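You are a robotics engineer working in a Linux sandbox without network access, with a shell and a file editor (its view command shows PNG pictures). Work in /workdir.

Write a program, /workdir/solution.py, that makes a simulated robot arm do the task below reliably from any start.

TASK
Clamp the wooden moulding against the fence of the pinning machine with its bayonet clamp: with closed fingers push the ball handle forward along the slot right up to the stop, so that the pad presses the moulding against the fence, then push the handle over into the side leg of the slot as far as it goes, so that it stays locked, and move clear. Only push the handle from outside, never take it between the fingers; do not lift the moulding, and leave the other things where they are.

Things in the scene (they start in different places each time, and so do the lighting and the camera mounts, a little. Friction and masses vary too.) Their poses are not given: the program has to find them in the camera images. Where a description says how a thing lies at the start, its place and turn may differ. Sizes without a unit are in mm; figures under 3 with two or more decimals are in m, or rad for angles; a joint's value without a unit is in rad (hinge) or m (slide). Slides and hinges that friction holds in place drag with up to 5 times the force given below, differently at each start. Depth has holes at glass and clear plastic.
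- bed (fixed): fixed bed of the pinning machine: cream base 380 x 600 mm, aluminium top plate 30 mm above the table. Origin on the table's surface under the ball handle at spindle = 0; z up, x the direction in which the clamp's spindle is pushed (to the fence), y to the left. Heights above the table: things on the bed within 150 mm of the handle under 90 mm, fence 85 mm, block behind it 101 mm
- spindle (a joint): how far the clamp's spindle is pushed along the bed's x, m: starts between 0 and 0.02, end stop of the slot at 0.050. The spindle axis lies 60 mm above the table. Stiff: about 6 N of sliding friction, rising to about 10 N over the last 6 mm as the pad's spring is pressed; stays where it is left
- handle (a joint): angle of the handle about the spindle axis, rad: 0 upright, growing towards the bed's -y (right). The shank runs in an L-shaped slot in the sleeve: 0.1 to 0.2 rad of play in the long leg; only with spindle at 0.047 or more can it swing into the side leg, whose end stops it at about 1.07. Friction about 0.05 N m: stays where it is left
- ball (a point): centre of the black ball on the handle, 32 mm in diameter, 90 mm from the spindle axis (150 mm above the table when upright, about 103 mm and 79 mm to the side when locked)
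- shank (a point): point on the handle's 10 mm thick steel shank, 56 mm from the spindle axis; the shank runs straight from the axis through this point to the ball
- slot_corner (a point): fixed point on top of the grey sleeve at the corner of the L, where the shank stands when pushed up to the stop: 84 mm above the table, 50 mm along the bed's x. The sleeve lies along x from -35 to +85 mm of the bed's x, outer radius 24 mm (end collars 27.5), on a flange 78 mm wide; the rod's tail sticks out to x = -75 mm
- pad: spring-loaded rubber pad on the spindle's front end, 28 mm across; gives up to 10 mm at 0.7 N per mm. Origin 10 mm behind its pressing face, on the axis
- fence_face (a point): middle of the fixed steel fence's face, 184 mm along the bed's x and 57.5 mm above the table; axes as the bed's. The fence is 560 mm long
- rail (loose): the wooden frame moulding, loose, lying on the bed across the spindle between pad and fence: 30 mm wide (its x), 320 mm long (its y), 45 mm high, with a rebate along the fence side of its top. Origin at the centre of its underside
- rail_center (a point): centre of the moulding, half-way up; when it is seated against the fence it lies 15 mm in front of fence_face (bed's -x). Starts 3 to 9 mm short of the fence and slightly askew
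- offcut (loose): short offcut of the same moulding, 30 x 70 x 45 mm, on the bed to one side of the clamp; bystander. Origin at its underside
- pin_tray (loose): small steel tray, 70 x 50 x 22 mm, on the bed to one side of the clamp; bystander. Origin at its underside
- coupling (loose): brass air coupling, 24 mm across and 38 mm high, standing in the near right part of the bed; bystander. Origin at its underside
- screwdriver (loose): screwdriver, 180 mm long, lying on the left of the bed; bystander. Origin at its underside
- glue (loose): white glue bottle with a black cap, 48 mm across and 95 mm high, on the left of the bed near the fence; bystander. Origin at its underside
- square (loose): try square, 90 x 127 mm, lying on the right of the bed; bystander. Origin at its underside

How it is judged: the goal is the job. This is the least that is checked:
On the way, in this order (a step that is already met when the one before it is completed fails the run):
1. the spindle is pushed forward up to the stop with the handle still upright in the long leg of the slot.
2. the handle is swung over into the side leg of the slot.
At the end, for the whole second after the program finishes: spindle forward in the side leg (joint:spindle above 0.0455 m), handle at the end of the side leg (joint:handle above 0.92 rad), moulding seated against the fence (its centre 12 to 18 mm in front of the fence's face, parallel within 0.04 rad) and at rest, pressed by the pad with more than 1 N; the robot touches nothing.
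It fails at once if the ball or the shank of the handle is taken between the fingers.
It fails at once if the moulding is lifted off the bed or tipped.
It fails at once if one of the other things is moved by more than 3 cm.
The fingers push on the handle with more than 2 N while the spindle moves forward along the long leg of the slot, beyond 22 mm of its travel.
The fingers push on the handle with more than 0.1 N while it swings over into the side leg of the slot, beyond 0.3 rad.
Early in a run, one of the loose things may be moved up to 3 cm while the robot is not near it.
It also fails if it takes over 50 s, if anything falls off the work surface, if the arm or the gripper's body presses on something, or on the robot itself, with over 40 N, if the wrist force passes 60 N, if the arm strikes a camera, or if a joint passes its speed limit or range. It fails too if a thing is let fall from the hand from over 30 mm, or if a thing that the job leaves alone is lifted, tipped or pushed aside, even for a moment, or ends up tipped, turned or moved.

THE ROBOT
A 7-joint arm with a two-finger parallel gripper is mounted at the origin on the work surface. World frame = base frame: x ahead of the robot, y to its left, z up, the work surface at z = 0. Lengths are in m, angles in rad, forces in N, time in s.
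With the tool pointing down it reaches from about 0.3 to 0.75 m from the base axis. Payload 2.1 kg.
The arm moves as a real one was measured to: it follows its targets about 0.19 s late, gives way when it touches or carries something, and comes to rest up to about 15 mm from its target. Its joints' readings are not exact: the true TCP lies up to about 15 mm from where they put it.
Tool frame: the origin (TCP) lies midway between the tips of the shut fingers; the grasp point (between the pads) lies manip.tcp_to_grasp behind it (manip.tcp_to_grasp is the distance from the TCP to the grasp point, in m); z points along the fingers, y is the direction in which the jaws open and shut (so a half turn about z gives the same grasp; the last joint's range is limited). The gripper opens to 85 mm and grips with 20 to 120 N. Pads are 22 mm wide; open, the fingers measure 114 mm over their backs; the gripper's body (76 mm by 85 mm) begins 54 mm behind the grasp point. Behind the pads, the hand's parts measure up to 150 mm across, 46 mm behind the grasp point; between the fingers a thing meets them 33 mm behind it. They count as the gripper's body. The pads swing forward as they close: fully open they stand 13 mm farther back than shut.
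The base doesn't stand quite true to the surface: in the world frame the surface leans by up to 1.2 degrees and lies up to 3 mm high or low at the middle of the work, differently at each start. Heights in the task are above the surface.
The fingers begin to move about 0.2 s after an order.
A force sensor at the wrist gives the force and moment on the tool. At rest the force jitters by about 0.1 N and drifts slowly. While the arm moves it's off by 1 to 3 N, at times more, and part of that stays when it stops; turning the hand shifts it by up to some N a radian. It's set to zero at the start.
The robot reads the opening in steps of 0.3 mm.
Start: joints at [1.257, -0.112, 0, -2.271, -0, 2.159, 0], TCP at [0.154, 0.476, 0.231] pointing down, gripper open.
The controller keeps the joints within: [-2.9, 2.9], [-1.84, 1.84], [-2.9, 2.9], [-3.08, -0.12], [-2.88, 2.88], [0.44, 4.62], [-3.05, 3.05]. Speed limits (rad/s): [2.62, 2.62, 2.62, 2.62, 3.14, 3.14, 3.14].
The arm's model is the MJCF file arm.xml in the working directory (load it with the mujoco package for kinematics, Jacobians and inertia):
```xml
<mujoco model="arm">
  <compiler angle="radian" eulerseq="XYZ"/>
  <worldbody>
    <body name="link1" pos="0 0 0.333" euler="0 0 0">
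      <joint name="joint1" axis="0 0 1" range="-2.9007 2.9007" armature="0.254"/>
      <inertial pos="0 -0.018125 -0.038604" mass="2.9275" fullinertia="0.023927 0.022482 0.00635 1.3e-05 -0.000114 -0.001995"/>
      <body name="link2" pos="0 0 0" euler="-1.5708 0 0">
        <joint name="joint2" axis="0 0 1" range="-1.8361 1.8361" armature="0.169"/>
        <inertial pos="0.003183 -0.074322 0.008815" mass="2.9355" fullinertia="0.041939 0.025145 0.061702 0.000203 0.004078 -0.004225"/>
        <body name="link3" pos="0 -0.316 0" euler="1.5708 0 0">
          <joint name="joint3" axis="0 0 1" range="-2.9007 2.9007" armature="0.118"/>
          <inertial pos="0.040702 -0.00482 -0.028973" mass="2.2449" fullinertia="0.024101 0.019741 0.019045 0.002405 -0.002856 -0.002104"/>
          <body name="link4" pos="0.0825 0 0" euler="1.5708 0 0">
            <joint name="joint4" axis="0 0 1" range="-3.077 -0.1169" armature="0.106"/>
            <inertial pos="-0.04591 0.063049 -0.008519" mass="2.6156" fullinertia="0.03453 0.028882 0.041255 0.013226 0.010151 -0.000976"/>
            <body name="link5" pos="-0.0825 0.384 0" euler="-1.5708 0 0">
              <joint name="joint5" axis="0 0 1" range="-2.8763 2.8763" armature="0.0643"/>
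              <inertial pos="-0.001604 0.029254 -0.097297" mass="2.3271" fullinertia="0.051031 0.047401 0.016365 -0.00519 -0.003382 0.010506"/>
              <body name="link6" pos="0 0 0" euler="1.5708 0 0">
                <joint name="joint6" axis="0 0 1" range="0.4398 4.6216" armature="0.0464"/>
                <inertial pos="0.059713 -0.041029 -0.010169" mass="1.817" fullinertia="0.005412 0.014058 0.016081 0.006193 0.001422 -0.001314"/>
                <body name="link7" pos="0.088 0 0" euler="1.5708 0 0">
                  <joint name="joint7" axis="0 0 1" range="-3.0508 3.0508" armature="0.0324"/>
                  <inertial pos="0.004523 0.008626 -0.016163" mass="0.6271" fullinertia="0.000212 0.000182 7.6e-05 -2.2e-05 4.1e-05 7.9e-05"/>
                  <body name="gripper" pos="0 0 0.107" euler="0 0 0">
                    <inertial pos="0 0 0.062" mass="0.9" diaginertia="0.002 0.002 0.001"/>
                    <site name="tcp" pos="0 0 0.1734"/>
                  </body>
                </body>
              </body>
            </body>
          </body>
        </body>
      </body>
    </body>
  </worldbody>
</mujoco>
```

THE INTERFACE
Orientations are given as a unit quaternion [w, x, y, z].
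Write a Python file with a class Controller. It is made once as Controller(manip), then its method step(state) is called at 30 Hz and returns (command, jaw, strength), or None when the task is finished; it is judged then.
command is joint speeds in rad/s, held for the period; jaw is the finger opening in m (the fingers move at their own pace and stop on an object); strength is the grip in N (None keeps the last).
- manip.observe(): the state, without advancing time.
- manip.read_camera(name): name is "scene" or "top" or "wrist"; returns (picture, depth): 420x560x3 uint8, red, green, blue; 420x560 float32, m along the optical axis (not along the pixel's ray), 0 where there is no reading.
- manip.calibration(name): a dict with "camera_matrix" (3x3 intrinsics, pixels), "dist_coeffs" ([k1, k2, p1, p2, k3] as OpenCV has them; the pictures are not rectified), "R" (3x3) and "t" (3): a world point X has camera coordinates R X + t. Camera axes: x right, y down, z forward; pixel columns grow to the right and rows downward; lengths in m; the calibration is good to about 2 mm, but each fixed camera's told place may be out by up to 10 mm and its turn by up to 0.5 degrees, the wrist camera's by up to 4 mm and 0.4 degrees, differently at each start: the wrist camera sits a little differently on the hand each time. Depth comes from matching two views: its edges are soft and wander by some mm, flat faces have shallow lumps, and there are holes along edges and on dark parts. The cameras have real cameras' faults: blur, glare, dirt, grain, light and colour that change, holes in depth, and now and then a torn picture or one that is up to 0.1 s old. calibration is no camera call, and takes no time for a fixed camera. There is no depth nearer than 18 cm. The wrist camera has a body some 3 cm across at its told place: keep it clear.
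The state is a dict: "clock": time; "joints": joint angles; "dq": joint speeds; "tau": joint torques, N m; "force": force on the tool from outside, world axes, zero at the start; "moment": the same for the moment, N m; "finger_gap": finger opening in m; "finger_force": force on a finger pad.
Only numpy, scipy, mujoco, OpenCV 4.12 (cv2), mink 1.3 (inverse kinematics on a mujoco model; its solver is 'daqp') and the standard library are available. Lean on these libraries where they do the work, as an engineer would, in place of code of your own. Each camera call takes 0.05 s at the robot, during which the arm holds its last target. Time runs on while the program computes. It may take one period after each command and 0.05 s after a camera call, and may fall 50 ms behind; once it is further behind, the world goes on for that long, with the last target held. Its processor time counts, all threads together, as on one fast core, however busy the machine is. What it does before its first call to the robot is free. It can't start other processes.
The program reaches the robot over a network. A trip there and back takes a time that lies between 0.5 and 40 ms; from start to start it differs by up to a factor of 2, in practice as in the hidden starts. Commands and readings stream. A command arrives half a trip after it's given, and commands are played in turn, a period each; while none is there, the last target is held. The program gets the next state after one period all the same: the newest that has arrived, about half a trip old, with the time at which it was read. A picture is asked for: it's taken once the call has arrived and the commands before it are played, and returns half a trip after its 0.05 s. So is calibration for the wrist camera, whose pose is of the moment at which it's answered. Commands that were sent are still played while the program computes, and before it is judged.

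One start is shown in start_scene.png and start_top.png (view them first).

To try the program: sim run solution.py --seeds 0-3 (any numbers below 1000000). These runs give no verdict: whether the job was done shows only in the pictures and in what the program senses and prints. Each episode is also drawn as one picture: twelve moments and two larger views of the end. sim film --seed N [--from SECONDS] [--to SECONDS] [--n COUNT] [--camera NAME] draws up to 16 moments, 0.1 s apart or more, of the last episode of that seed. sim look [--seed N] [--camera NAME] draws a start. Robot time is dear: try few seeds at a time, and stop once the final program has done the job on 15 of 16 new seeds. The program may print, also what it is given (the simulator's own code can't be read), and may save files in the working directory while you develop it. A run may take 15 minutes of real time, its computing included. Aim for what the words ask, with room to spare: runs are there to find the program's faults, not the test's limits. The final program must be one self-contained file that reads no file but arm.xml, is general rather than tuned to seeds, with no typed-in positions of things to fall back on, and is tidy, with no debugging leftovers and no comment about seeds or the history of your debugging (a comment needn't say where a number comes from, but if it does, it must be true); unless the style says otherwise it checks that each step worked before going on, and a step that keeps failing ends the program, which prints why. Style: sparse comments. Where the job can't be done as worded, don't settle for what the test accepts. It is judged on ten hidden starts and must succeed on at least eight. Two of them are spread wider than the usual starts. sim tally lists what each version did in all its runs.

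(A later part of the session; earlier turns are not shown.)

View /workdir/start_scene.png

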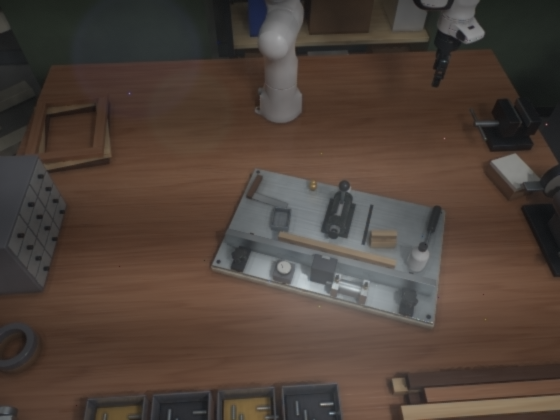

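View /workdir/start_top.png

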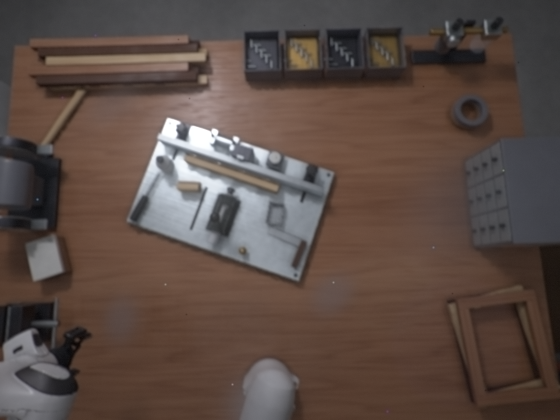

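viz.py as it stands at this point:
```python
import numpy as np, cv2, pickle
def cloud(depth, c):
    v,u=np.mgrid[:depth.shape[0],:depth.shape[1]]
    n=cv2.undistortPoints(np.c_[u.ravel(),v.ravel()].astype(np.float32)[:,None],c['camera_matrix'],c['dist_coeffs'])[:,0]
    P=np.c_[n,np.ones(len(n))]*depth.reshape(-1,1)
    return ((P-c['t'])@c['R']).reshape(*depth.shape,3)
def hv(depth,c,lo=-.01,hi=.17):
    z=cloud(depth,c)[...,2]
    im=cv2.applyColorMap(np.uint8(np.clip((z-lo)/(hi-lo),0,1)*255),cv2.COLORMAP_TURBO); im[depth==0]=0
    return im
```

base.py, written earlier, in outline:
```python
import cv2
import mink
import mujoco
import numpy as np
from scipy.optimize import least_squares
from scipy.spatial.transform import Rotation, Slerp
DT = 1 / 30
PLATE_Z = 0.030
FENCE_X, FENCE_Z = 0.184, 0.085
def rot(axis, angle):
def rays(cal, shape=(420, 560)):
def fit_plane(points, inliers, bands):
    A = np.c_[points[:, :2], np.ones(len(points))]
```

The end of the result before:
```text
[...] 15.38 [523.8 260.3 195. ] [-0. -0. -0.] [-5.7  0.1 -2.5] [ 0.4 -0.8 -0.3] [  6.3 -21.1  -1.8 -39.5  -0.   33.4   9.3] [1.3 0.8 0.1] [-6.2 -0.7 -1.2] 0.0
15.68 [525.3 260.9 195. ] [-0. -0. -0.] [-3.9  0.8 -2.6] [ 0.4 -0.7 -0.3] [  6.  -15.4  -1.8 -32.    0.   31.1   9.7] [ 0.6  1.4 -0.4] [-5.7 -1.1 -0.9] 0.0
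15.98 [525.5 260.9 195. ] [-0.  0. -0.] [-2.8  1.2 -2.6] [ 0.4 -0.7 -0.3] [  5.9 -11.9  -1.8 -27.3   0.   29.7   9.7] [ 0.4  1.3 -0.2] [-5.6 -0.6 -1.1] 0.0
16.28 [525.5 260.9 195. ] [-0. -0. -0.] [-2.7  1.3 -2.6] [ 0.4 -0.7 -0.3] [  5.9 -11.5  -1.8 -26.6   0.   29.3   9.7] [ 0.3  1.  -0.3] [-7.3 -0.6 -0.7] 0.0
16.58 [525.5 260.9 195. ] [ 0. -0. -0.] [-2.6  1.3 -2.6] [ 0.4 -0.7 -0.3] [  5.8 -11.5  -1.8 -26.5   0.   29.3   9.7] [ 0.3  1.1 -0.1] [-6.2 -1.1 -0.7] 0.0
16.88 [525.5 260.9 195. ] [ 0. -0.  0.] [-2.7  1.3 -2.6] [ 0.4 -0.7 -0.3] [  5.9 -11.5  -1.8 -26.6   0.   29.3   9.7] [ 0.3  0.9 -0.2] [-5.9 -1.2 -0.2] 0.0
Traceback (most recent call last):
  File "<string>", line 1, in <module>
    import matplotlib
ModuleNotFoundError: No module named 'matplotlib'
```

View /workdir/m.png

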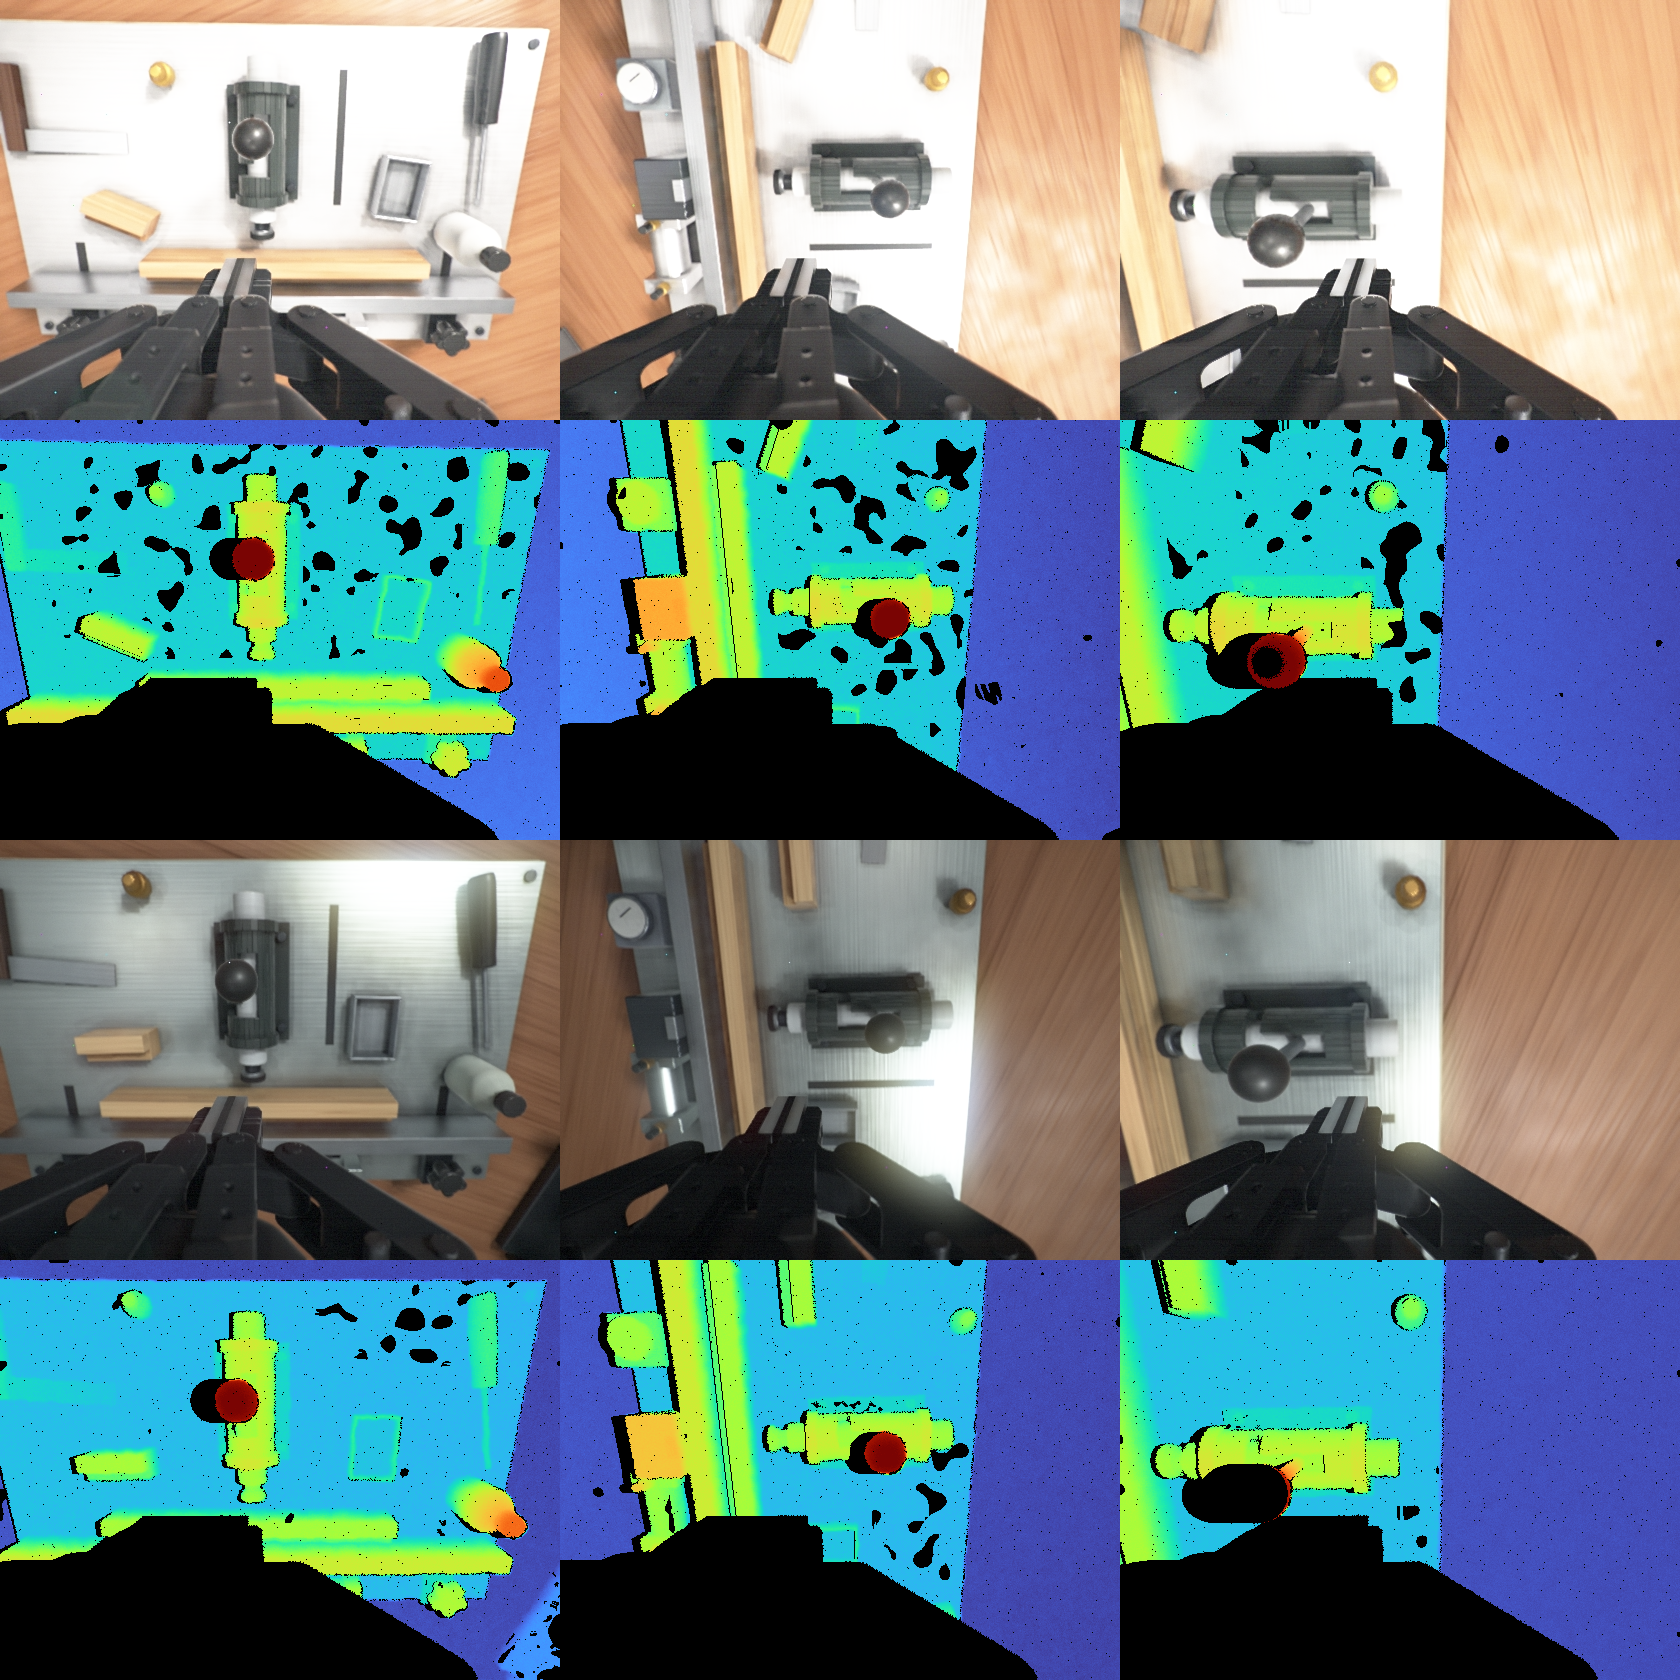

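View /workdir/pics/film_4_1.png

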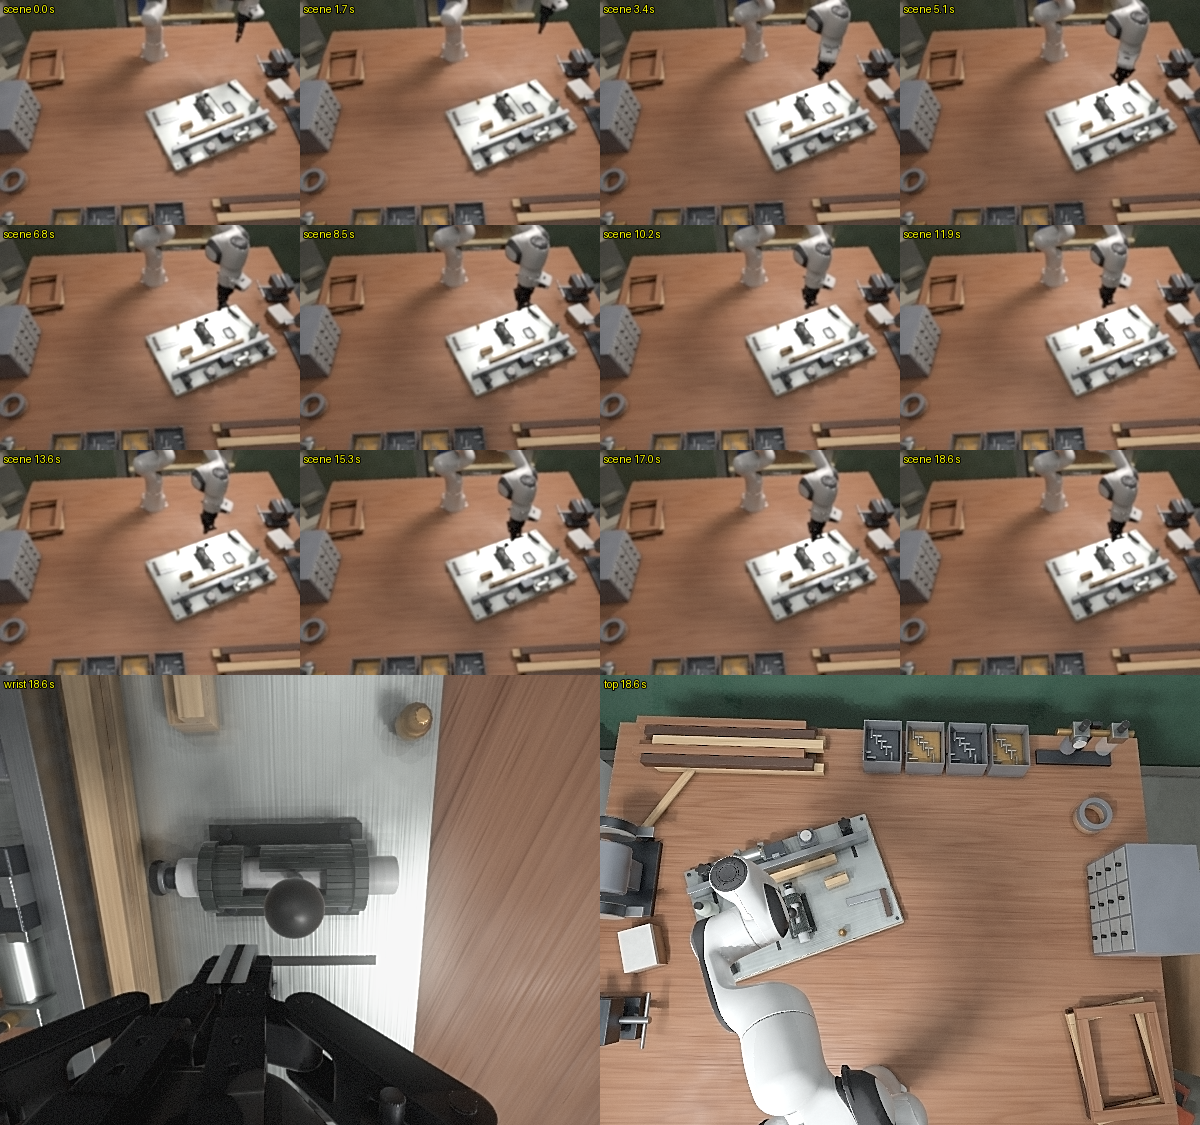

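```bash
cd /workdir; cat > t3.py <<'E'
from viz import *
from base import *
np.set_printoptions(precision=1,suppress=True,linewidth=200)
rows=[]
for k in (0,1):
    d=pickle.load(open(f'data/v{k}.pkl','rb')); sc,yaw,o=d['bed']; B=rot('z',yaw); row=[]
    for v in d['views'][:2]:
      for f in v[0]:
        dep=f[1]; P=(cloud(dep,v[1])[dep>0]-o)@B
        T=P[(abs(P[:,0]-.02)<.11)&(abs(P[:,1])<.2)&(abs(P[:,2]-.03)<.025)][::5]
        pl=fit_plane(T,abs(T[:,2]-np.median(T[:,2]))<.008,(.005,.003,.002,.002))
        P[:,2]-=P[:,:2]@pl[:2]+pl[2]-.03
        b=P[(P[:,2]>.14)&(np.hypot(P[:,0],P[:,1])<.07)]
        r=least_squares(lambda c:np.linalg.norm(b-c,axis=1)-.016,b.mean(0)-[0,0,.01],loss='soft_l1',f_scale=.001)
        print(k,pl*1e3,len(b),r.x*1e3,b.mean(0)*1e3,r.fun.std()*1e3)
      im=np.zeros((500,800,3),np.uint8)
      S=P[abs(P[:,1]-r.x[1])<.012]
      for s in S: cv2.circle(im,(int(220+s[0]*2000),int(400-s[2]*2000)),0,(255,255,255),-1)
      S=P[(abs(P[:,1])>.05)&(abs(P[:,1])<.12)&(P[:,0]>.12)]
      for s in S: cv2.circle(im,(int(220+s[0]*2000),int(490-s[2]*2000)),0,(0,255,255),-1)
      S=P[(abs(P[:,0]+.0)<.03)&(abs(P[:,1])<.05)]
      for s in S: cv2.circle(im,(int(600+s[1]*2000),int(340-s[2]*2000)),0,(255,255,0),-1)
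      im[::20]|=40; im[:,::20]|=40
      row.append(im)
    rows.append(np.hstack(row))
cv2.imwrite('m.png',np.vstack(rows))
# joint response
d=pickle.load(open('data/v0.pkl','rb'));L=d['log']
t=np.array([l[0]['clock'] for l in L]);q=np.array([l[0]['joints'] for l in L]);c=np.array([l[1] for l in L]);dq=np.array([l[0]['dq'] for l in L])
for j in range(7):
    best=[]
    for dl in range(0,5):
        e=c[:len(c)-dl,j]-q[dl:,j];w=dq[dl:,j];m=abs(w)>.01
        if m.sum()<5: continue
        A=np.c_[w,np.sign(w)][m];x=np.linalg.lstsq(A,e[m],rcond=None)[0];best.append((round((A@x-e[m]).std()*1e3,1),dl,x*1e3))
    print(j,best)
E
python t3.py
```

View /workdir/m.png

```text
0 [15.9 -1.2 33.3] 1318 [ 18.1  -6.  149.7] [ 17.5  -4.9 160.9] 0.6112602752015329
0 [15.8 -1.2 33.3] 1326 [ 18.   -5.9 149.6] [ 17.4  -4.9 160.7] 0.5974625208322653
0 [15.6 -1.3 33.3] 1322 [ 18.3  -6.  149.7] [ 17.5  -4.8 160.8] 0.6070789476738557
0 [21.5  4.7 32.9] 1182 [ 15.3  -4.6 149.8] [ 16.5  -7.2 160.6] 0.5691915408201274
0 [21.2  4.4 32.9] 1184 [ 15.2  -4.3 149.8] [ 16.6  -6.9 160.7] 0.610441042491055
0 [21.1  4.6 32.9] 1185 [ 15.3  -4.5 149.7] [ 16.5  -7.1 160.5] 0.5764882145164818
1 [ 4.  -4.4 40.2] 1413 [ 19.  -17.2 151. ] [ 18.2 -15.9 162.1] 0.5817262403653384
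1 [ 4.3 -4.5 40.2] 1411 [ 18.8 -17.1 150.9] [ 18.  -15.8 162. ] 0.587907158946059
1 [ 4.4 -4.3 40.2] 1402 [ 19.1 -17.1 150.9] [ 18.2 -15.9 162. ] 0.6048922083240511
1 [ 4.9 -1.6 40.1] 1292 [ 19.2 -12.3 150.9] [ 20.4 -14.6 161.8] 0.607445075077479
1 [ 5.7 -1.9 40.1] 1306 [ 19.4 -12.4 150.9] [ 20.4 -14.6 161.7] 0.6448042227324827
1 [ 5.4 -1.8 40.1] 1319 [ 19.2 -12.4 151. ] [ 20.3 -14.6 161.9] 0.6034639559533439
0 [(np.float64(14.0), 0, array([218.2,   8.1])), (np.float64(9.6), 1, array([186.6,   7.6])), (np.float64(6.0), 2, array([154.4,   7.2])), (np.float64(3.2), 3, array([121.8,   7. ])), (np.float64(1.9), 4, array([88.8,  6.8]))]
1 [(np.float64(21.8), 0, array([246.3,  18.4])), (np.float64(17.6), 1, array([221.3,  17.7])), (np.float64(13.8), 2, array([194.8,  17.1])), (np.float64(10.7), 3, array([166.7,  16.6])), (np.float64(8.4), 4, array([137.4,  16.1]))]
2 [(np.float64(4.3), 0, array([-905.1,   16.5])), (np.float64(4.3), 1, array([-905.4,   16.5])), (np.float64(4.3), 2, array([-905.7,   16.5])), (np.float64(4.3), 3, array([-906. ,   16.5])), (np.float64(4.3), 4, array([-906.3,   16.5]))]
3 [(np.float64(18.5), 0, array([252.2,  20.9])), (np.float64(14.0), 1, array([225.6,  20. ])), (np.float64(10.4), 2, array([197.5,  19.1])), (np.float64(7.8), 3, array([168.1,  18.3])), (np.float64(6.9), 4, array([137.4,  17.6]))]
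4 []
5 [(np.float64(15.8), 0, array([242.8,  18.2])), (np.float64(13.5), 1, array([220.7,  18.2])), (np.float64(11.5), 2, array([195.8,  18.1])), (np.float64(9.9), 3, array([167.9,  18.2])), (np.float64(9.1), 4, array([137.1,  18.3]))]
6 [(np.float64(20.7), 0, array([228.3,  12.7])), (np.float64(13.8), 1, array([196.6,  12.7])), (np.float64(8.1), 2, array([164.3,  12.8])), (np.float64(4.6), 3, array([131.5,  12.8])), (np.float64(4.8), 4, array([98.2, 12.8]))]
```

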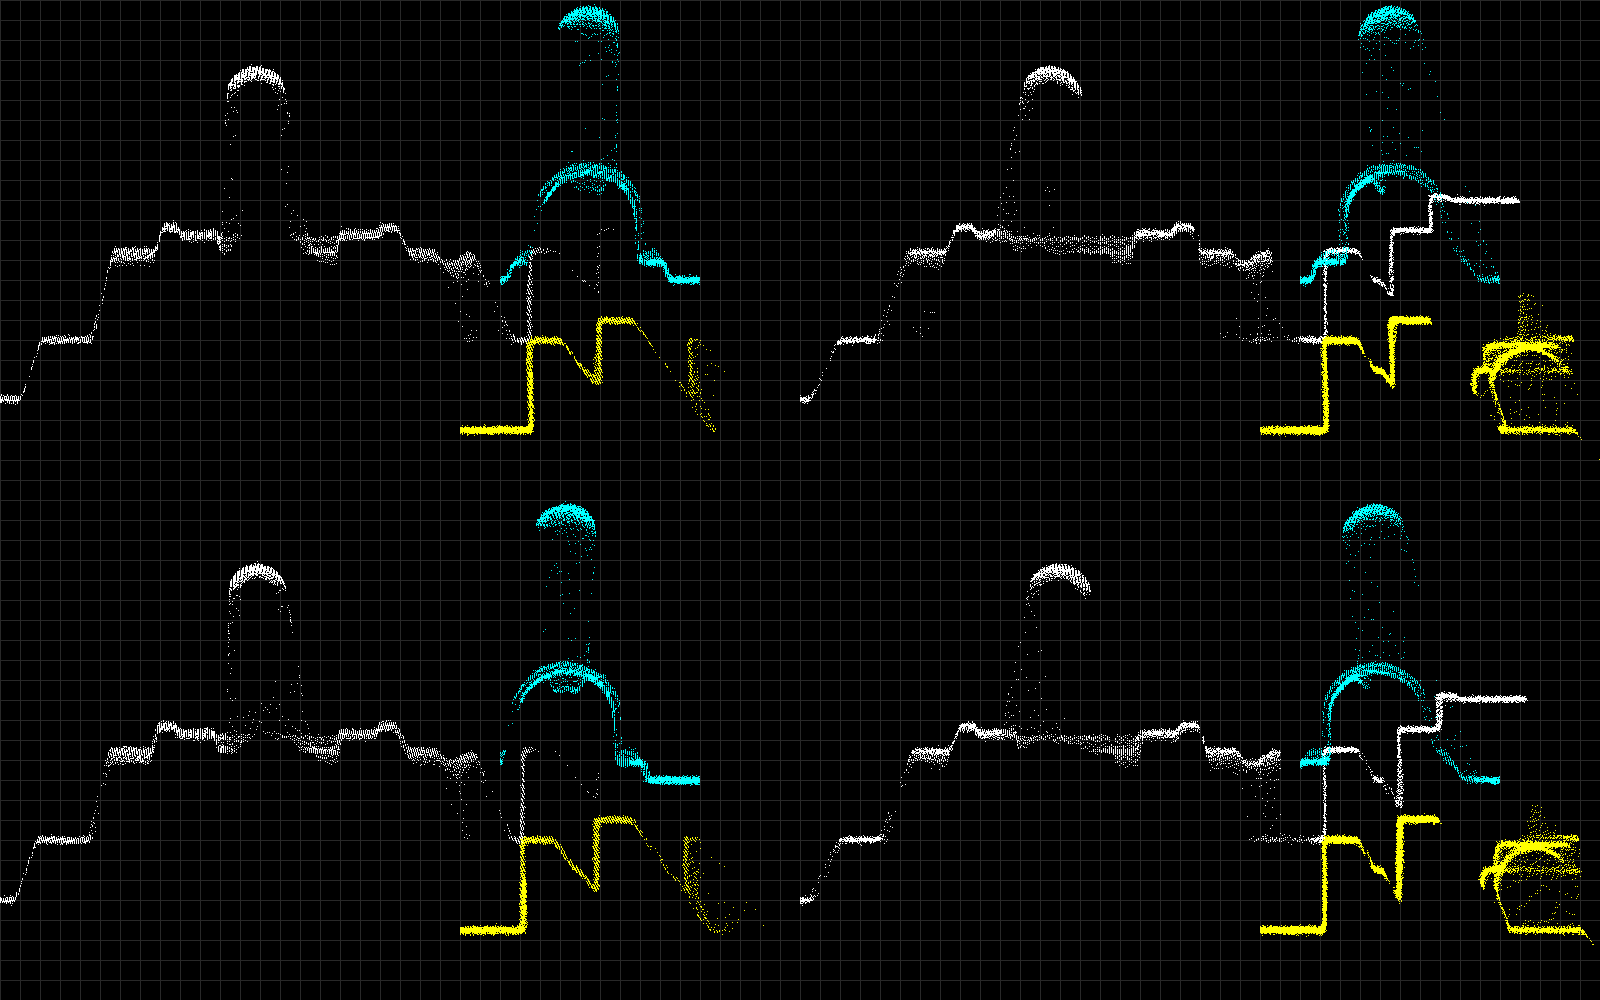

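```bash
cd /workdir; cat > solution.py <<'E'
"""Close the bayonet clamp by pushing its ball handle with the back of the shut fingers."""
from collections import deque
from dataclasses import dataclass

import cv2
import mink
import mujoco
import numpy as np
from scipy.optimize import least_squares
from scipy.spatial.transform import Rotation, Slerp

cv2.setNumThreads(1)

DT = 1 / 30
LAG_STEPS = 7
TRIM_GAIN = 2.5
GRIP = 120.0
FORCE_LIMIT = 50.0
ATTEMPTS = 3
LAST_ATTEMPT_TIME = 38.0

# Geometry in the bed's frame.
PLATE_Z = 0.030
AXIS_Z = 0.060
SLEEVE_RADIUS = 0.024
FENCE_X, FENCE_Z = 0.184, 0.085
RAIL_WIDTH = 0.030
BALL_RADIUS = 0.016
HANDLE_LENGTH = 0.090
STOP_X = 0.050
LOCK_ANGLE = 1.07

# The back of the finger meets the ball TIP_OVERLAP from its tip.
TOUCH_DISTANCE = BALL_RADIUS + 0.007
TIP_OVERLAP = 0.012
STANDOFF = 0.016
LEAN_RATIO = 0.6
LOOKOUT = np.array([0.08, 0.0, 0.285])

# Tool orientations in the bed's frame, each with a finger's back facing the way it pushes.
PUSH_TURN = np.array([[0.0, 1, 0], [1, 0, 0], [0, 0, -1]])
SWING_TURN = np.diag([1.0, -1, -1])
X, Y, Z = np.eye(3)


class Failure(Exception):
    pass


@dataclass
class Frame:
    origin: np.ndarray
    axes: np.ndarray

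    def to_world(self, points):
        return points @ self.axes.T + self.origin

    def to_local(self, points):
        return (points - self.origin) @ self.axes


@dataclass
class Clamp:
    bed: Frame
    ball: np.ndarray
    rail_gap: float
    rail_skew: float

    @property
    def spindle(self):
        return self.ball[0]

    @property
    def angle(self):
        return np.arctan2(-self.ball[1], self.ball[2] - AXIS_Z)

    def __str__(self):
        return (f"spindle {self.spindle * 1e3:.1f} mm, handle {self.angle:.2f} rad, "
                f"moulding {self.rail_gap * 1e3:.1f} mm from the fence, {self.rail_skew:.3f} rad askew")


def turn(vector):
    return Rotation.from_rotvec(vector).as_matrix()


def pixel_rays(calibration):
    rows, columns = np.mgrid[:420, :560]
    pixels = np.stack([columns, rows], -1).astype(np.float32).reshape(-1, 1, 2)
    xy = cv2.undistortPoints(pixels, calibration["camera_matrix"], calibration["dist_coeffs"])
    return np.dstack([xy.reshape(420, 560, 2), np.ones((420, 560), np.float32)])


def crop(points, x, y, z):
    keep = np.ones(len(points), bool)
    for values, (low, high) in zip(points.T, (x, y, z)):
        keep &= (values > low) & (values < high)
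    return points[keep]


def require_points(points, count, name):
    if len(points) < count:
        raise Failure(f"cannot see the {name}")


def fit_plane(points, bands, name):
    """Coefficients of z = a x + b y + c for the surface that most of the points lie on."""
    require_points(points, 300, name)
    design = np.c_[points[:, :2], np.ones(len(points))]
    residual = points[:, 2] - np.percentile(points[:, 2], 40)
    for band in bands:
        near = abs(residual) < band
        plane = np.linalg.lstsq(design[near], points[near, 2], rcond=None)[0]
        residual = points[:, 2] - design @ plane
    return plane


def fit_wall(points, name):
    """Offset and slope of the best supported line x = offset + slope y."""
    require_points(points, 60, name)
    x, y = points[:, 0], points[:, 1]
    best = (0, 0.0, 0.0)
    for slope in np.arange(-0.12, 0.121, 0.005):
        counts, edges = np.histogram(x - slope * y, 200, (0.05, 0.25))
        votes = np.convolve(counts, [1, 1, 1], "same")
        best = max(best, (votes.max(), edges[votes.argmax()] + 0.0005, slope))
    _, offset, slope = best
    for _ in range(2):
        near = abs(x - offset - slope * y) < 0.002
        require_points(x[near], 40, name)
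        slope, offset = np.polyfit(y[near], x[near], 1)
    if y[near].std() < 0.025:
        raise Failure(f"too little of the {name} is in view")
    return offset, slope


def fit_round(points, radius, centre_of, guess, name):
    fit = least_squares(lambda p: np.linalg.norm(points - centre_of(p), axis=1) - radius,
                        guess, loss="cauchy", f_scale=0.001, x_scale=0.01)
    require_points(points[abs(fit.fun) < 0.0015], max(80, 0.35 * len(points)), name)
    return fit.x


def find_bed(clouds):
    """Rough bed frame, from matching the bed's relief to the fixed cameras' height map."""
    cell, corner, size = 0.005, np.array([-0.1, -0.8]), (240, 320)
    total, count, planes = np.zeros(size), np.zeros(size), []
    for cloud in clouds:
        points = crop(cloud, (0.15, 1.0), (-0.7, 0.7), (-0.06, 0.22))
        table = crop(points[::7], (0.15, 0.9), (-0.55, 0.55), (-0.06, 0.06))
        plane = fit_plane(table, (0.015, 0.012, 0.01, 0.008, 0.008), "table")
        planes.append(plane)
        heights = np.clip(points[:, 2] - points[:, :2] @ plane[:2] - plane[2], 0, 0.09)
        index = np.ravel_multi_index(((points[:, :2] - corner) / cell).astype(int).T, size)
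        total += np.bincount(index, heights, total.size).reshape(size)
        count += np.bincount(index, None, total.size).reshape(size)
    total, count = cv2.GaussianBlur(total, (0, 0), 1), cv2.GaussianBlur(count, (0, 0), 1)
    relief = np.float32(np.where(count > 0.05, total / (count + 1e-9), PLATE_Z))

    behind, beside = 30, 68
    x, y = np.mgrid[-behind:62, -beside:beside + 1] * cell
    model = np.zeros(x.shape, np.float32)
    for x0, x1, half_width, z in ((-0.11, 0.27, 0.3, PLATE_Z),      # plate
                                  (-0.075, 0.085, 0.024, 0.08),     # sleeve
                                  (0.148, 0.178, 0.15, 0.07),       # moulding
                                  (FENCE_X, 0.2, 0.28, FENCE_Z),    # fence
                                  (0.2, 0.245, 0.03, 0.09)):        # block
        model[(x >= x0) & (x <= x1) & (abs(y) <= half_width)] = z
    model = cv2.GaussianBlur(model, (0, 0), 1)

    matches = []
    for degrees in range(-80, 81, 2):
        warp = cv2.getRotationMatrix2D((size[1] / 2, size[0] / 2), -degrees, 1)
        scores = cv2.matchTemplate(cv2.warpAffine(relief, warp, size[::-1]), model, cv2.TM_CCOEFF_NORMED)
        _, score, _, (column, row) = cv2.minMaxLoc(scores)
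        matches.append((score, degrees, cv2.invertAffineTransform(warp) @ [column + beside, row + behind, 1]))
    score, degrees, at = max(matches, key=lambda match: match[0])
    if score < 0.65:
        raise Failure("cannot find the bed")
    xy = corner + (at[::-1] + 0.5) * cell
    return Frame(np.r_[xy, np.mean(planes, 0) @ [*xy, 1]], turn(Z * np.radians(degrees)))


def measure_clamp(cloud, bed):
    """Refine the bed frame on plate, fence and sleeve, then find ball and moulding in it."""
    plate = crop(bed.to_local(cloud[::9]), (-0.09, 0.12), (-0.22, 0.22), (0.0, 0.065))
    a, b, c = fit_plane(plate, (0.008, 0.004, 0.003, 0.002), "plate")
    bed = Frame(bed.to_world(Z * (c - PLATE_Z)), bed.axes @ turn([b, -a, 0]))

    fence = crop(bed.to_local(cloud), (0.155, 0.215), (-0.26, 0.26), (0.077, 0.083))
    offset, slope = fit_wall(fence, "fence")
    axes = bed.axes @ turn(-Z * np.arctan(slope))
    bed = Frame(bed.to_world(X * offset) - axes[:, 0] * FENCE_X, axes)

    points = crop(bed.to_local(cloud), (-0.04, 0.17), (-0.16, 0.16), (0.038, 0.18))
    sleeve = crop(points, (-0.02, 0.07), (-0.05, 0.05), (0.068, 0.088))[::2, 1:]
    require_points(sleeve, 100, "sleeve")
    side = fit_round(sleeve, SLEEVE_RADIUS, lambda p: [p[0], AXIS_Z], [np.median(sleeve[:, 0])], "sleeve")[0]
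    bed = Frame(bed.to_world(Y * side), bed.axes)
    points = points - Y * side

    cap = crop(points, (-0.025, 0.075), (-0.105, 0.04), (0.1, 0.175))
    cap = cap[abs(np.hypot(cap[:, 1], cap[:, 2] - AXIS_Z) - HANDLE_LENGTH) < BALL_RADIUS + 0.004]
    require_points(cap, 100, "ball")
    ball = fit_round(cap, BALL_RADIUS, lambda p: p, np.median(cap, 0) - 0.012 * Z, "ball")
    if abs(np.hypot(ball[1], ball[2] - AXIS_Z) - HANDLE_LENGTH) > 0.006:
        raise Failure("the ball is not where the handle can be")

    rail = crop(points, (0.11, 0.168), (-0.12, 0.12), (0.04, 0.068))
    try:
        front, skew = fit_wall(rail[abs(rail[:, 1]) > 0.025], "moulding")
    except Failure:
        front = skew = np.nan
    return Clamp(bed, ball, FENCE_X - RAIL_WIDTH - front, skew)


def push_pose(ball, travel):
    """Tool position, orientation and pushing direction at `travel` past first touch."""
    return ball + X * (travel - TOUCH_DISTANCE) - Z * TIP_OVERLAP, PUSH_TURN, X


def swing_pose(clamp, travel):
    """As push_pose, along the ball's arc; the hand leans over to keep its tip off the shank."""
    arc = np.clip(travel, 0, (LOCK_ANGLE - clamp.angle) * HANDLE_LENGTH)
    angle = clamp.angle + arc / HANDLE_LENGTH
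    ball = np.array([clamp.spindle, 0, AXIS_Z]) + turn(X * angle) @ Z * HANDLE_LENGTH
    lean = turn(X * LEAN_RATIO * angle)
    return ball + lean @ (Y * (TOUCH_DISTANCE + arc - travel) - Z * TIP_OVERLAP), lean @ SWING_TURN, -lean @ Y


class Arm:
    """Cartesian servo; an integral trim takes out the arm's stiction and give."""

    def __init__(self):
        self.model = mujoco.MjModel.from_xml_path("arm.xml")
        self.data = mujoco.MjData(self.model)
        self.target = mink.Configuration(self.model)
        self.tool_task = mink.FrameTask("tcp", "site", 1.0, 0.5, lm_damping=1e-3)
        self.elbow_task = mink.PostureTask(self.model, [0, 0, 0.01, 0, 0, 0, 0])
        self.elbow_task.set_target(np.zeros(7))
        self.limits = [mink.ConfigurationLimit(self.model, min_distance_from_limits=0.05),
                       mink.VelocityLimit(self.model, {f"joint{i}": 1.8 for i in range(1, 8)})]
        self.goals = deque(maxlen=LAG_STEPS)
        self.trim, self.trim_turn = np.zeros(3), np.zeros(3)

    def update(self, state):
        self.state = state
        self.data.qpos[:] = state["joints"]
        mujoco.mj_kinematics(self.model, self.data)
        self.position = self.data.site_xpos[0].copy()
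        self.axes = self.data.site_xmat[0].reshape(3, 3).copy()
        self.force = np.asarray(state["force"])
        if not self.goals:
            self.target.update(state["joints"])
            self.goals.append((self.position, self.axes))

    def servo(self, position, axes, gain=0.0, soft=np.zeros(3)):
        """Joint speeds for one period; no trim builds up along the direction `soft`."""
        due_position, due_axes = self.goals[0]
        error = due_position - self.position
        error -= soft * (soft @ error)
        error_turn = Rotation.from_matrix(due_axes @ self.axes.T).as_rotvec()
        self.trim = np.clip(self.trim + gain * DT * error, -0.04, 0.04)
        self.trim_turn = np.clip(self.trim_turn + gain * DT * error_turn, -0.35, 0.35)
        self.goals.append((position, axes))
        self.tool_task.set_target(mink.SE3.from_rotation_and_translation(
            mink.SO3.from_matrix(turn(self.trim_turn) @ axes), position + self.trim))
        speeds = mink.solve_ik(self.target, [self.tool_task, self.elbow_task], DT, "daqp",
                               damping=1e-5, limits=self.limits)
        self.target.integrate_inplace(speeds, DT)
        return speeds

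    def move(self, position, axes, gain=0.0, speed=0.25, guard=np.inf):
        start, start_axes = self.goals[-1]
        rotations = Rotation.from_matrix([start_axes, axes])
        angle = (rotations[1] * rotations[0].inv()).magnitude()
        steps = int(max(np.linalg.norm(position - start) / speed, angle / 1.1, 0.6) / DT)
        slerp, tare = Slerp([0, 1], rotations), self.force
        for share in (1 - np.cos(np.pi * np.arange(1, steps + 1) / steps)) / 2:
            if np.linalg.norm(self.force - tare) > guard:
                raise Failure("the hand bumped into something")
            yield self.servo(start + share * (position - start), slerp(share).as_matrix(), gain)

    def settle(self, tolerance=0.0012, timeout=1.5):
        position, axes = self.goals[-1]
        for step in range(int(timeout / DT)):
            if step > LAG_STEPS and np.linalg.norm(position - self.position) < tolerance:
                return
            yield self.servo(position, axes, TRIM_GAIN)
        if np.linalg.norm(position - self.position) > 0.005:
            raise Failure("the hand does not reach its place")

    def rest(self):
        for step in range(45):
            if step > LAG_STEPS and np.abs(self.state["dq"]).max() < 0.008:
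                return
            yield np.zeros(7)

    def unload(self, away):
        """Back off by `away` from where the hand really is, dropping the trim built up under load."""
        start, start_axes = self.goals[-1]
        end = self.position + away
        trim, trim_turn, steps = self.trim, self.trim_turn, 20
        for share in np.sin(np.pi / 2 * np.arange(1, steps + 1) / steps):
            self.trim, self.trim_turn = trim * (1 - share), trim_turn * (1 - share)
            yield self.servo(start + share * (end - start), start_axes)


class Controller:
    def __init__(self, manip):
        self.manip = manip
        self.arm = Arm()
        self.rays = {}
        self.camera_error = np.zeros(3)
        self.program = self.run()

    def step(self, state):
        self.arm.update(state)
        speeds = next(self.program, None)
        return None if speeds is None else (speeds, 0.0, GRIP)

    def run(self):
        try:
            yield from self.close_clamp()
        except Failure as reason:
            print(f"Stopped: {reason}.")
            yield from self.arm.unload(0.02 * Z)
            yield from self.arm.move(self.arm.position + 0.08 * Z, self.arm.goals[-1][1])
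            yield from self.arm.rest()

    def close_clamp(self):
        bed = self.locate_bed()
        yield from self.travel_to(bed)
        clamp = yield from self.calibrate_camera(bed)
        print(f"Found: {clamp}")

        for attempt in range(ATTEMPTS):
            self.check_time(clamp)
            felt_stop = yield from self.push_forward(clamp)
            clamp = yield from self.look(clamp.bed, SWING_TURN)
            print(f"Pushed: {clamp}")
            if clamp.spindle > STOP_X - (0.0025 if felt_stop else 0.001):
                break
        else:
            raise Failure(f"the spindle does not reach its stop ({clamp})")

        for attempt in range(ATTEMPTS):
            self.check_time(clamp)
            felt_stop = yield from self.swing_over(clamp)
            clamp = yield from self.look(clamp.bed, SWING_TURN)
            print(f"Swung: {clamp}")
            if clamp.angle > LOCK_ANGLE - (0.08 if felt_stop else 0.03):
                break
        else:
            raise Failure(f"the handle does not reach the end of the side leg ({clamp})")

        if not (abs(clamp.rail_gap) < 0.003 and abs(clamp.rail_skew) < 0.04):
            raise Failure(f"the moulding is not seen seated against the fence ({clamp})")
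        print("Clamped and locked.")

    def check_time(self, clamp):
        if self.arm.state["clock"] > LAST_ATTEMPT_TIME:
            raise Failure(f"no time left for another try ({clamp})")

    def cloud(self, camera):
        depth = self.manip.read_camera(camera)[1]
        calibration = self.manip.calibration(camera)
        if camera not in self.rays:
            self.rays[camera] = pixel_rays(calibration)
        valid = depth > 0
        return (self.rays[camera][valid] * depth[valid, None] - calibration["t"]) @ calibration["R"]

    def locate_bed(self):
        for attempt in range(ATTEMPTS):
            try:
                return find_bed([self.cloud("top"), self.cloud("scene")])
            except Failure:
                if attempt == ATTEMPTS - 1:
                    raise

    def travel_to(self, bed):
        lookout = bed.to_world(LOOKOUT)
        yield from self.arm.move(np.r_[self.arm.position[:2], lookout[2]], self.arm.axes)
        yield from self.arm.move(lookout, bed.axes @ SWING_TURN, guard=20)

    def look(self, bed, tool_turn):
        """Measure the clamp from above, accepting the first two pictures that agree."""
        if np.linalg.norm(np.r_[self.arm.goals[-1][0] - bed.to_world(LOOKOUT),
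                                (self.arm.goals[-1][1] - bed.axes @ tool_turn).ravel()]) > 1e-6:
            yield from self.arm.move(bed.to_world(LOOKOUT), bed.axes @ tool_turn, guard=20)
        yield from self.arm.rest()
        seen, problem = [], "the wrist camera's pictures disagree"
        for _ in range(10):
            cloud = self.cloud("wrist") - self.arm.axes @ self.camera_error
            try:
                clamp = measure_clamp(cloud, bed)
            except Failure as reason:
                problem = reason
            else:
                for other in seen:
                    if max(np.linalg.norm(clamp.ball - other.ball),
                           np.linalg.norm(clamp.bed.origin - other.bed.origin)) < 0.0015:
                        return Clamp(clamp.bed, (clamp.ball + other.ball) / 2, clamp.rail_gap, clamp.rail_skew)
                seen.append(clamp)
            yield np.zeros(7)
        raise Failure(problem)

    def calibrate_camera(self, bed):
        """The ball seen with the hand turned two ways gives the camera's sideways mounting error."""
        first = yield from self.look(bed, SWING_TURN)
        first_axes = self.arm.axes
        clamp = yield from self.look(first.bed, PUSH_TURN)
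        shift = first.bed.to_world(first.ball) - clamp.bed.to_world(clamp.ball)
        self.camera_error[:2] = np.linalg.solve((first_axes - self.arm.axes)[:2, :2], shift[:2])
        if np.linalg.norm(self.camera_error) > 0.012:
            raise Failure("the two views of the ball disagree")
        clamp.bed.origin = clamp.bed.origin - self.arm.axes @ self.camera_error
        return clamp

    def push_forward(self, clamp):
        return (yield from self.stroke(clamp.bed, lambda travel: push_pose(clamp.ball, travel),
                                       length=STOP_X - clamp.spindle, speed=0.022, extra_force=14.0))

    def swing_over(self, clamp):
        return (yield from self.stroke(clamp.bed, lambda travel: swing_pose(clamp, travel),
                                       length=(LOCK_ANGLE - clamp.angle) * HANDLE_LENGTH,
                                       speed=0.025, extra_force=8.0))

    def stroke(self, bed, path, length, speed, extra_force):
        """Come down beside the ball, push it along `path` and rise clear. True if the stop was felt."""
        arm = self.arm

        def pose(travel):
            position, axes, direction = path(travel)
            return bed.to_world(position), bed.axes @ axes, bed.axes @ direction

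        start, axes, direction = pose(-STANDOFF)
        yield from arm.move(np.r_[start[:2], bed.origin[2] + 0.19], axes, speed=0.13, guard=10)
        yield from arm.move(start, axes, TRIM_GAIN, speed=0.06, guard=8)
        yield from arm.settle()

        end, _, end_direction = pose(length)
        tare, sliding, recent = arm.force, [], deque(maxlen=6)
        felt_stop = False
        for travel in np.arange(-STANDOFF, length + 0.09, speed * DT):
            position, axes, direction = pose(travel)
            force = (tare - arm.force) @ direction
            remaining = (end - arm.position) @ end_direction
            recent.append(remaining)
            if remaining > 0.007 and force > 1.0:
                sliding.append(force)
            drag = np.percentile(sliding, 75) if sliding else 0.0
            stalled = recent[0] - recent[-1] < 0.5 * speed * DT * (len(recent) - 1)
            felt_stop = remaining < 0.007 and stalled and force > drag + extra_force
            if felt_stop or remaining < -0.018 or np.linalg.norm(arm.force) > FORCE_LIMIT:
                break
            yield arm.servo(position, axes, TRIM_GAIN, soft=direction)

        yield from arm.unload(-STANDOFF * direction)
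        yield from arm.move(np.r_[arm.goals[-1][0][:2], bed.origin[2] + 0.21], axes, speed=0.13)
        return felt_stop
E
cat > mkdev.sh <<'E'
# builds dev.py = solution.py + logging
cat solution.py > dev.py; cat >> dev.py <<'X'

import pickle, os, sys
_C=Controller
class Controller(_C):
    def __init__(s,m):
        super().__init__(m); s.log=[]; s.views=[]; s.strokes=[]
        rc=m.read_camera
    def cloud(s,cam):
        c=super().cloud(cam)
        s.views.append((cam,s.arm.state['clock'],c.astype(np.float32)))
        return c
    def stroke(s,bed,path,length,**k):
        t0=s.arm.state['clock']; r=yield from super().stroke(bed,path,length,**k)
        s.strokes.append((t0,s.arm.state['clock'],bed.origin,bed.axes,path(0),path(length),length,r)); return r
    def locate_bed(s):
        b=super().locate_bed(); s.b0=(b.origin,b.axes); return b
    def step(s,st):
        r=super().step(st); a=s.arm
        s.log.append(dict(st=st,p=a.position,R=a.axes,goal=a.goals[0],trim=a.trim,tt=a.trim_turn,q=a.target.q.copy()))
        if r is None:
            k=len([f for f in os.listdir('data') if f.startswith('r')])
            print('log',k,'camerr',np.round(s.camera_error*1e3,1),'bed',np.round(s.b0[0],3),np.degrees(np.arctan2(s.b0[1][1,0],s.b0[1][0,0])).round(),[x[-1] for x in s.strokes])
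            pickle.dump(dict(log=s.log,views=s.views,strokes=s.strokes,b0=s.b0),open(f'data/r{k}.pkl','wb'))
        return r
X
E
cat > show.py <<'E'
import pickle,sys,numpy as np
from scipy.spatial.transform import Rotation as Ro
np.set_printoptions(precision=1,suppress=True,linewidth=220,sign=' ',floatmode='fixed')
d=pickle.load(open(f'data/r{sys.argv[1]}.pkl','rb')); n=int(sys.argv[2]) if len(sys.argv)>2 else 5
for t0,t1,o,B,p0,p1,L,r in d['strokes']:
    print('stroke',p0[0]*1e3,p1[0]*1e3,L,r)
    for l in [l for l in d['log'] if t0+.7<=l['st']['clock']<=t1][::n]:
        st=l['st'];R=l['R'];F=st['force']
        print('%.2f'%st['clock'],'p',(l['p']-o)@B*1e3,'e',(l['p']-l['goal'][0])@B*1e3,'rot',np.degrees(Ro.from_matrix(R@l['goal'][1].T).as_rotvec())@B,'F',F@B,'Mtool',st['moment']@R*100,'trim',l['trim']@B*1e3,np.degrees(l['tt'])@B,'gap %.1f'%(st['finger_gap']*1e3))
E
python - <<'E'
from solution import *
import pickle,time
from viz import cloud
for k in (0,1):
    d=pickle.load(open(f'data/v{k}.pkl','rb')); sc,yaw,o=d['bed']
    for v in d['views'][:2]:
        for f in v[0]:
            C=cloud(f[1],v[1])[f[1]>0];t=time.time();c=measure_clamp(C,Frame(o,turn(Z*yaw)));print(c,c.bed.origin.round(4),np.arctan2(c.bed.axes[1,0],c.bed.axes[0,0]).round(4),round(time.time()-t,3))
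E
```

```text
spindle 14.5 mm, handle 0.01 rad, moulding 4.0 mm from the fence, -0.011 rad askew [ 0.5225 -0.098   0.0107] -0.3891 0.02
spindle 14.5 mm, handle 0.00 rad, moulding 4.0 mm from the fence, -0.013 rad askew [ 0.5224 -0.0979  0.0107] -0.3893 0.02
spindle 14.5 mm, handle 0.00 rad, moulding 4.1 mm from the fence, -0.011 rad askew [ 0.5226 -0.0981  0.0107] -0.3893 0.019
spindle 14.7 mm, handle 0.01 rad, moulding 4.0 mm from the fence, -0.009 rad askew [ 0.5214 -0.0948  0.0102] -0.3907 0.018
spindle 14.8 mm, handle 0.00 rad, moulding 3.7 mm from the fence, -0.011 rad askew [ 0.5212 -0.0949  0.0102] -0.3915 0.019
spindle 14.8 mm, handle 0.01 rad, moulding 3.9 mm from the fence, -0.011 rad askew [ 0.5212 -0.0948  0.0102] -0.3908 0.018
spindle 14.4 mm, handle 0.01 rad, moulding 7.5 mm from the fence, 0.002 rad askew [0.4987 0.2334 0.0054] 0.3576 0.017
spindle 14.2 mm, handle 0.01 rad, moulding 7.3 mm from the fence, 0.004 rad askew [0.4986 0.2333 0.0054] 0.3571 0.017
spindle 14.6 mm, handle 0.01 rad, moulding 7.2 mm from the fence, 0.002 rad askew [0.4985 0.2333 0.0054] 0.3556 0.018
spindle 14.0 mm, handle 0.01 rad, moulding 7.5 mm from the fence, 0.000 rad askew [0.4976 0.2382 0.0052] 0.3565 0.018
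spindle 14.3 mm, handle 0.01 rad, moulding 7.6 mm from the fence, 0.003 rad askew [0.4976 0.2381 0.0052] 0.3563 0.018
spindle 14.2 mm, handle 0.01 rad, moulding 7.3 mm from the fence, 0.004 rad askew [0.4976 0.238  0.0052] 0.3564 0.018
```

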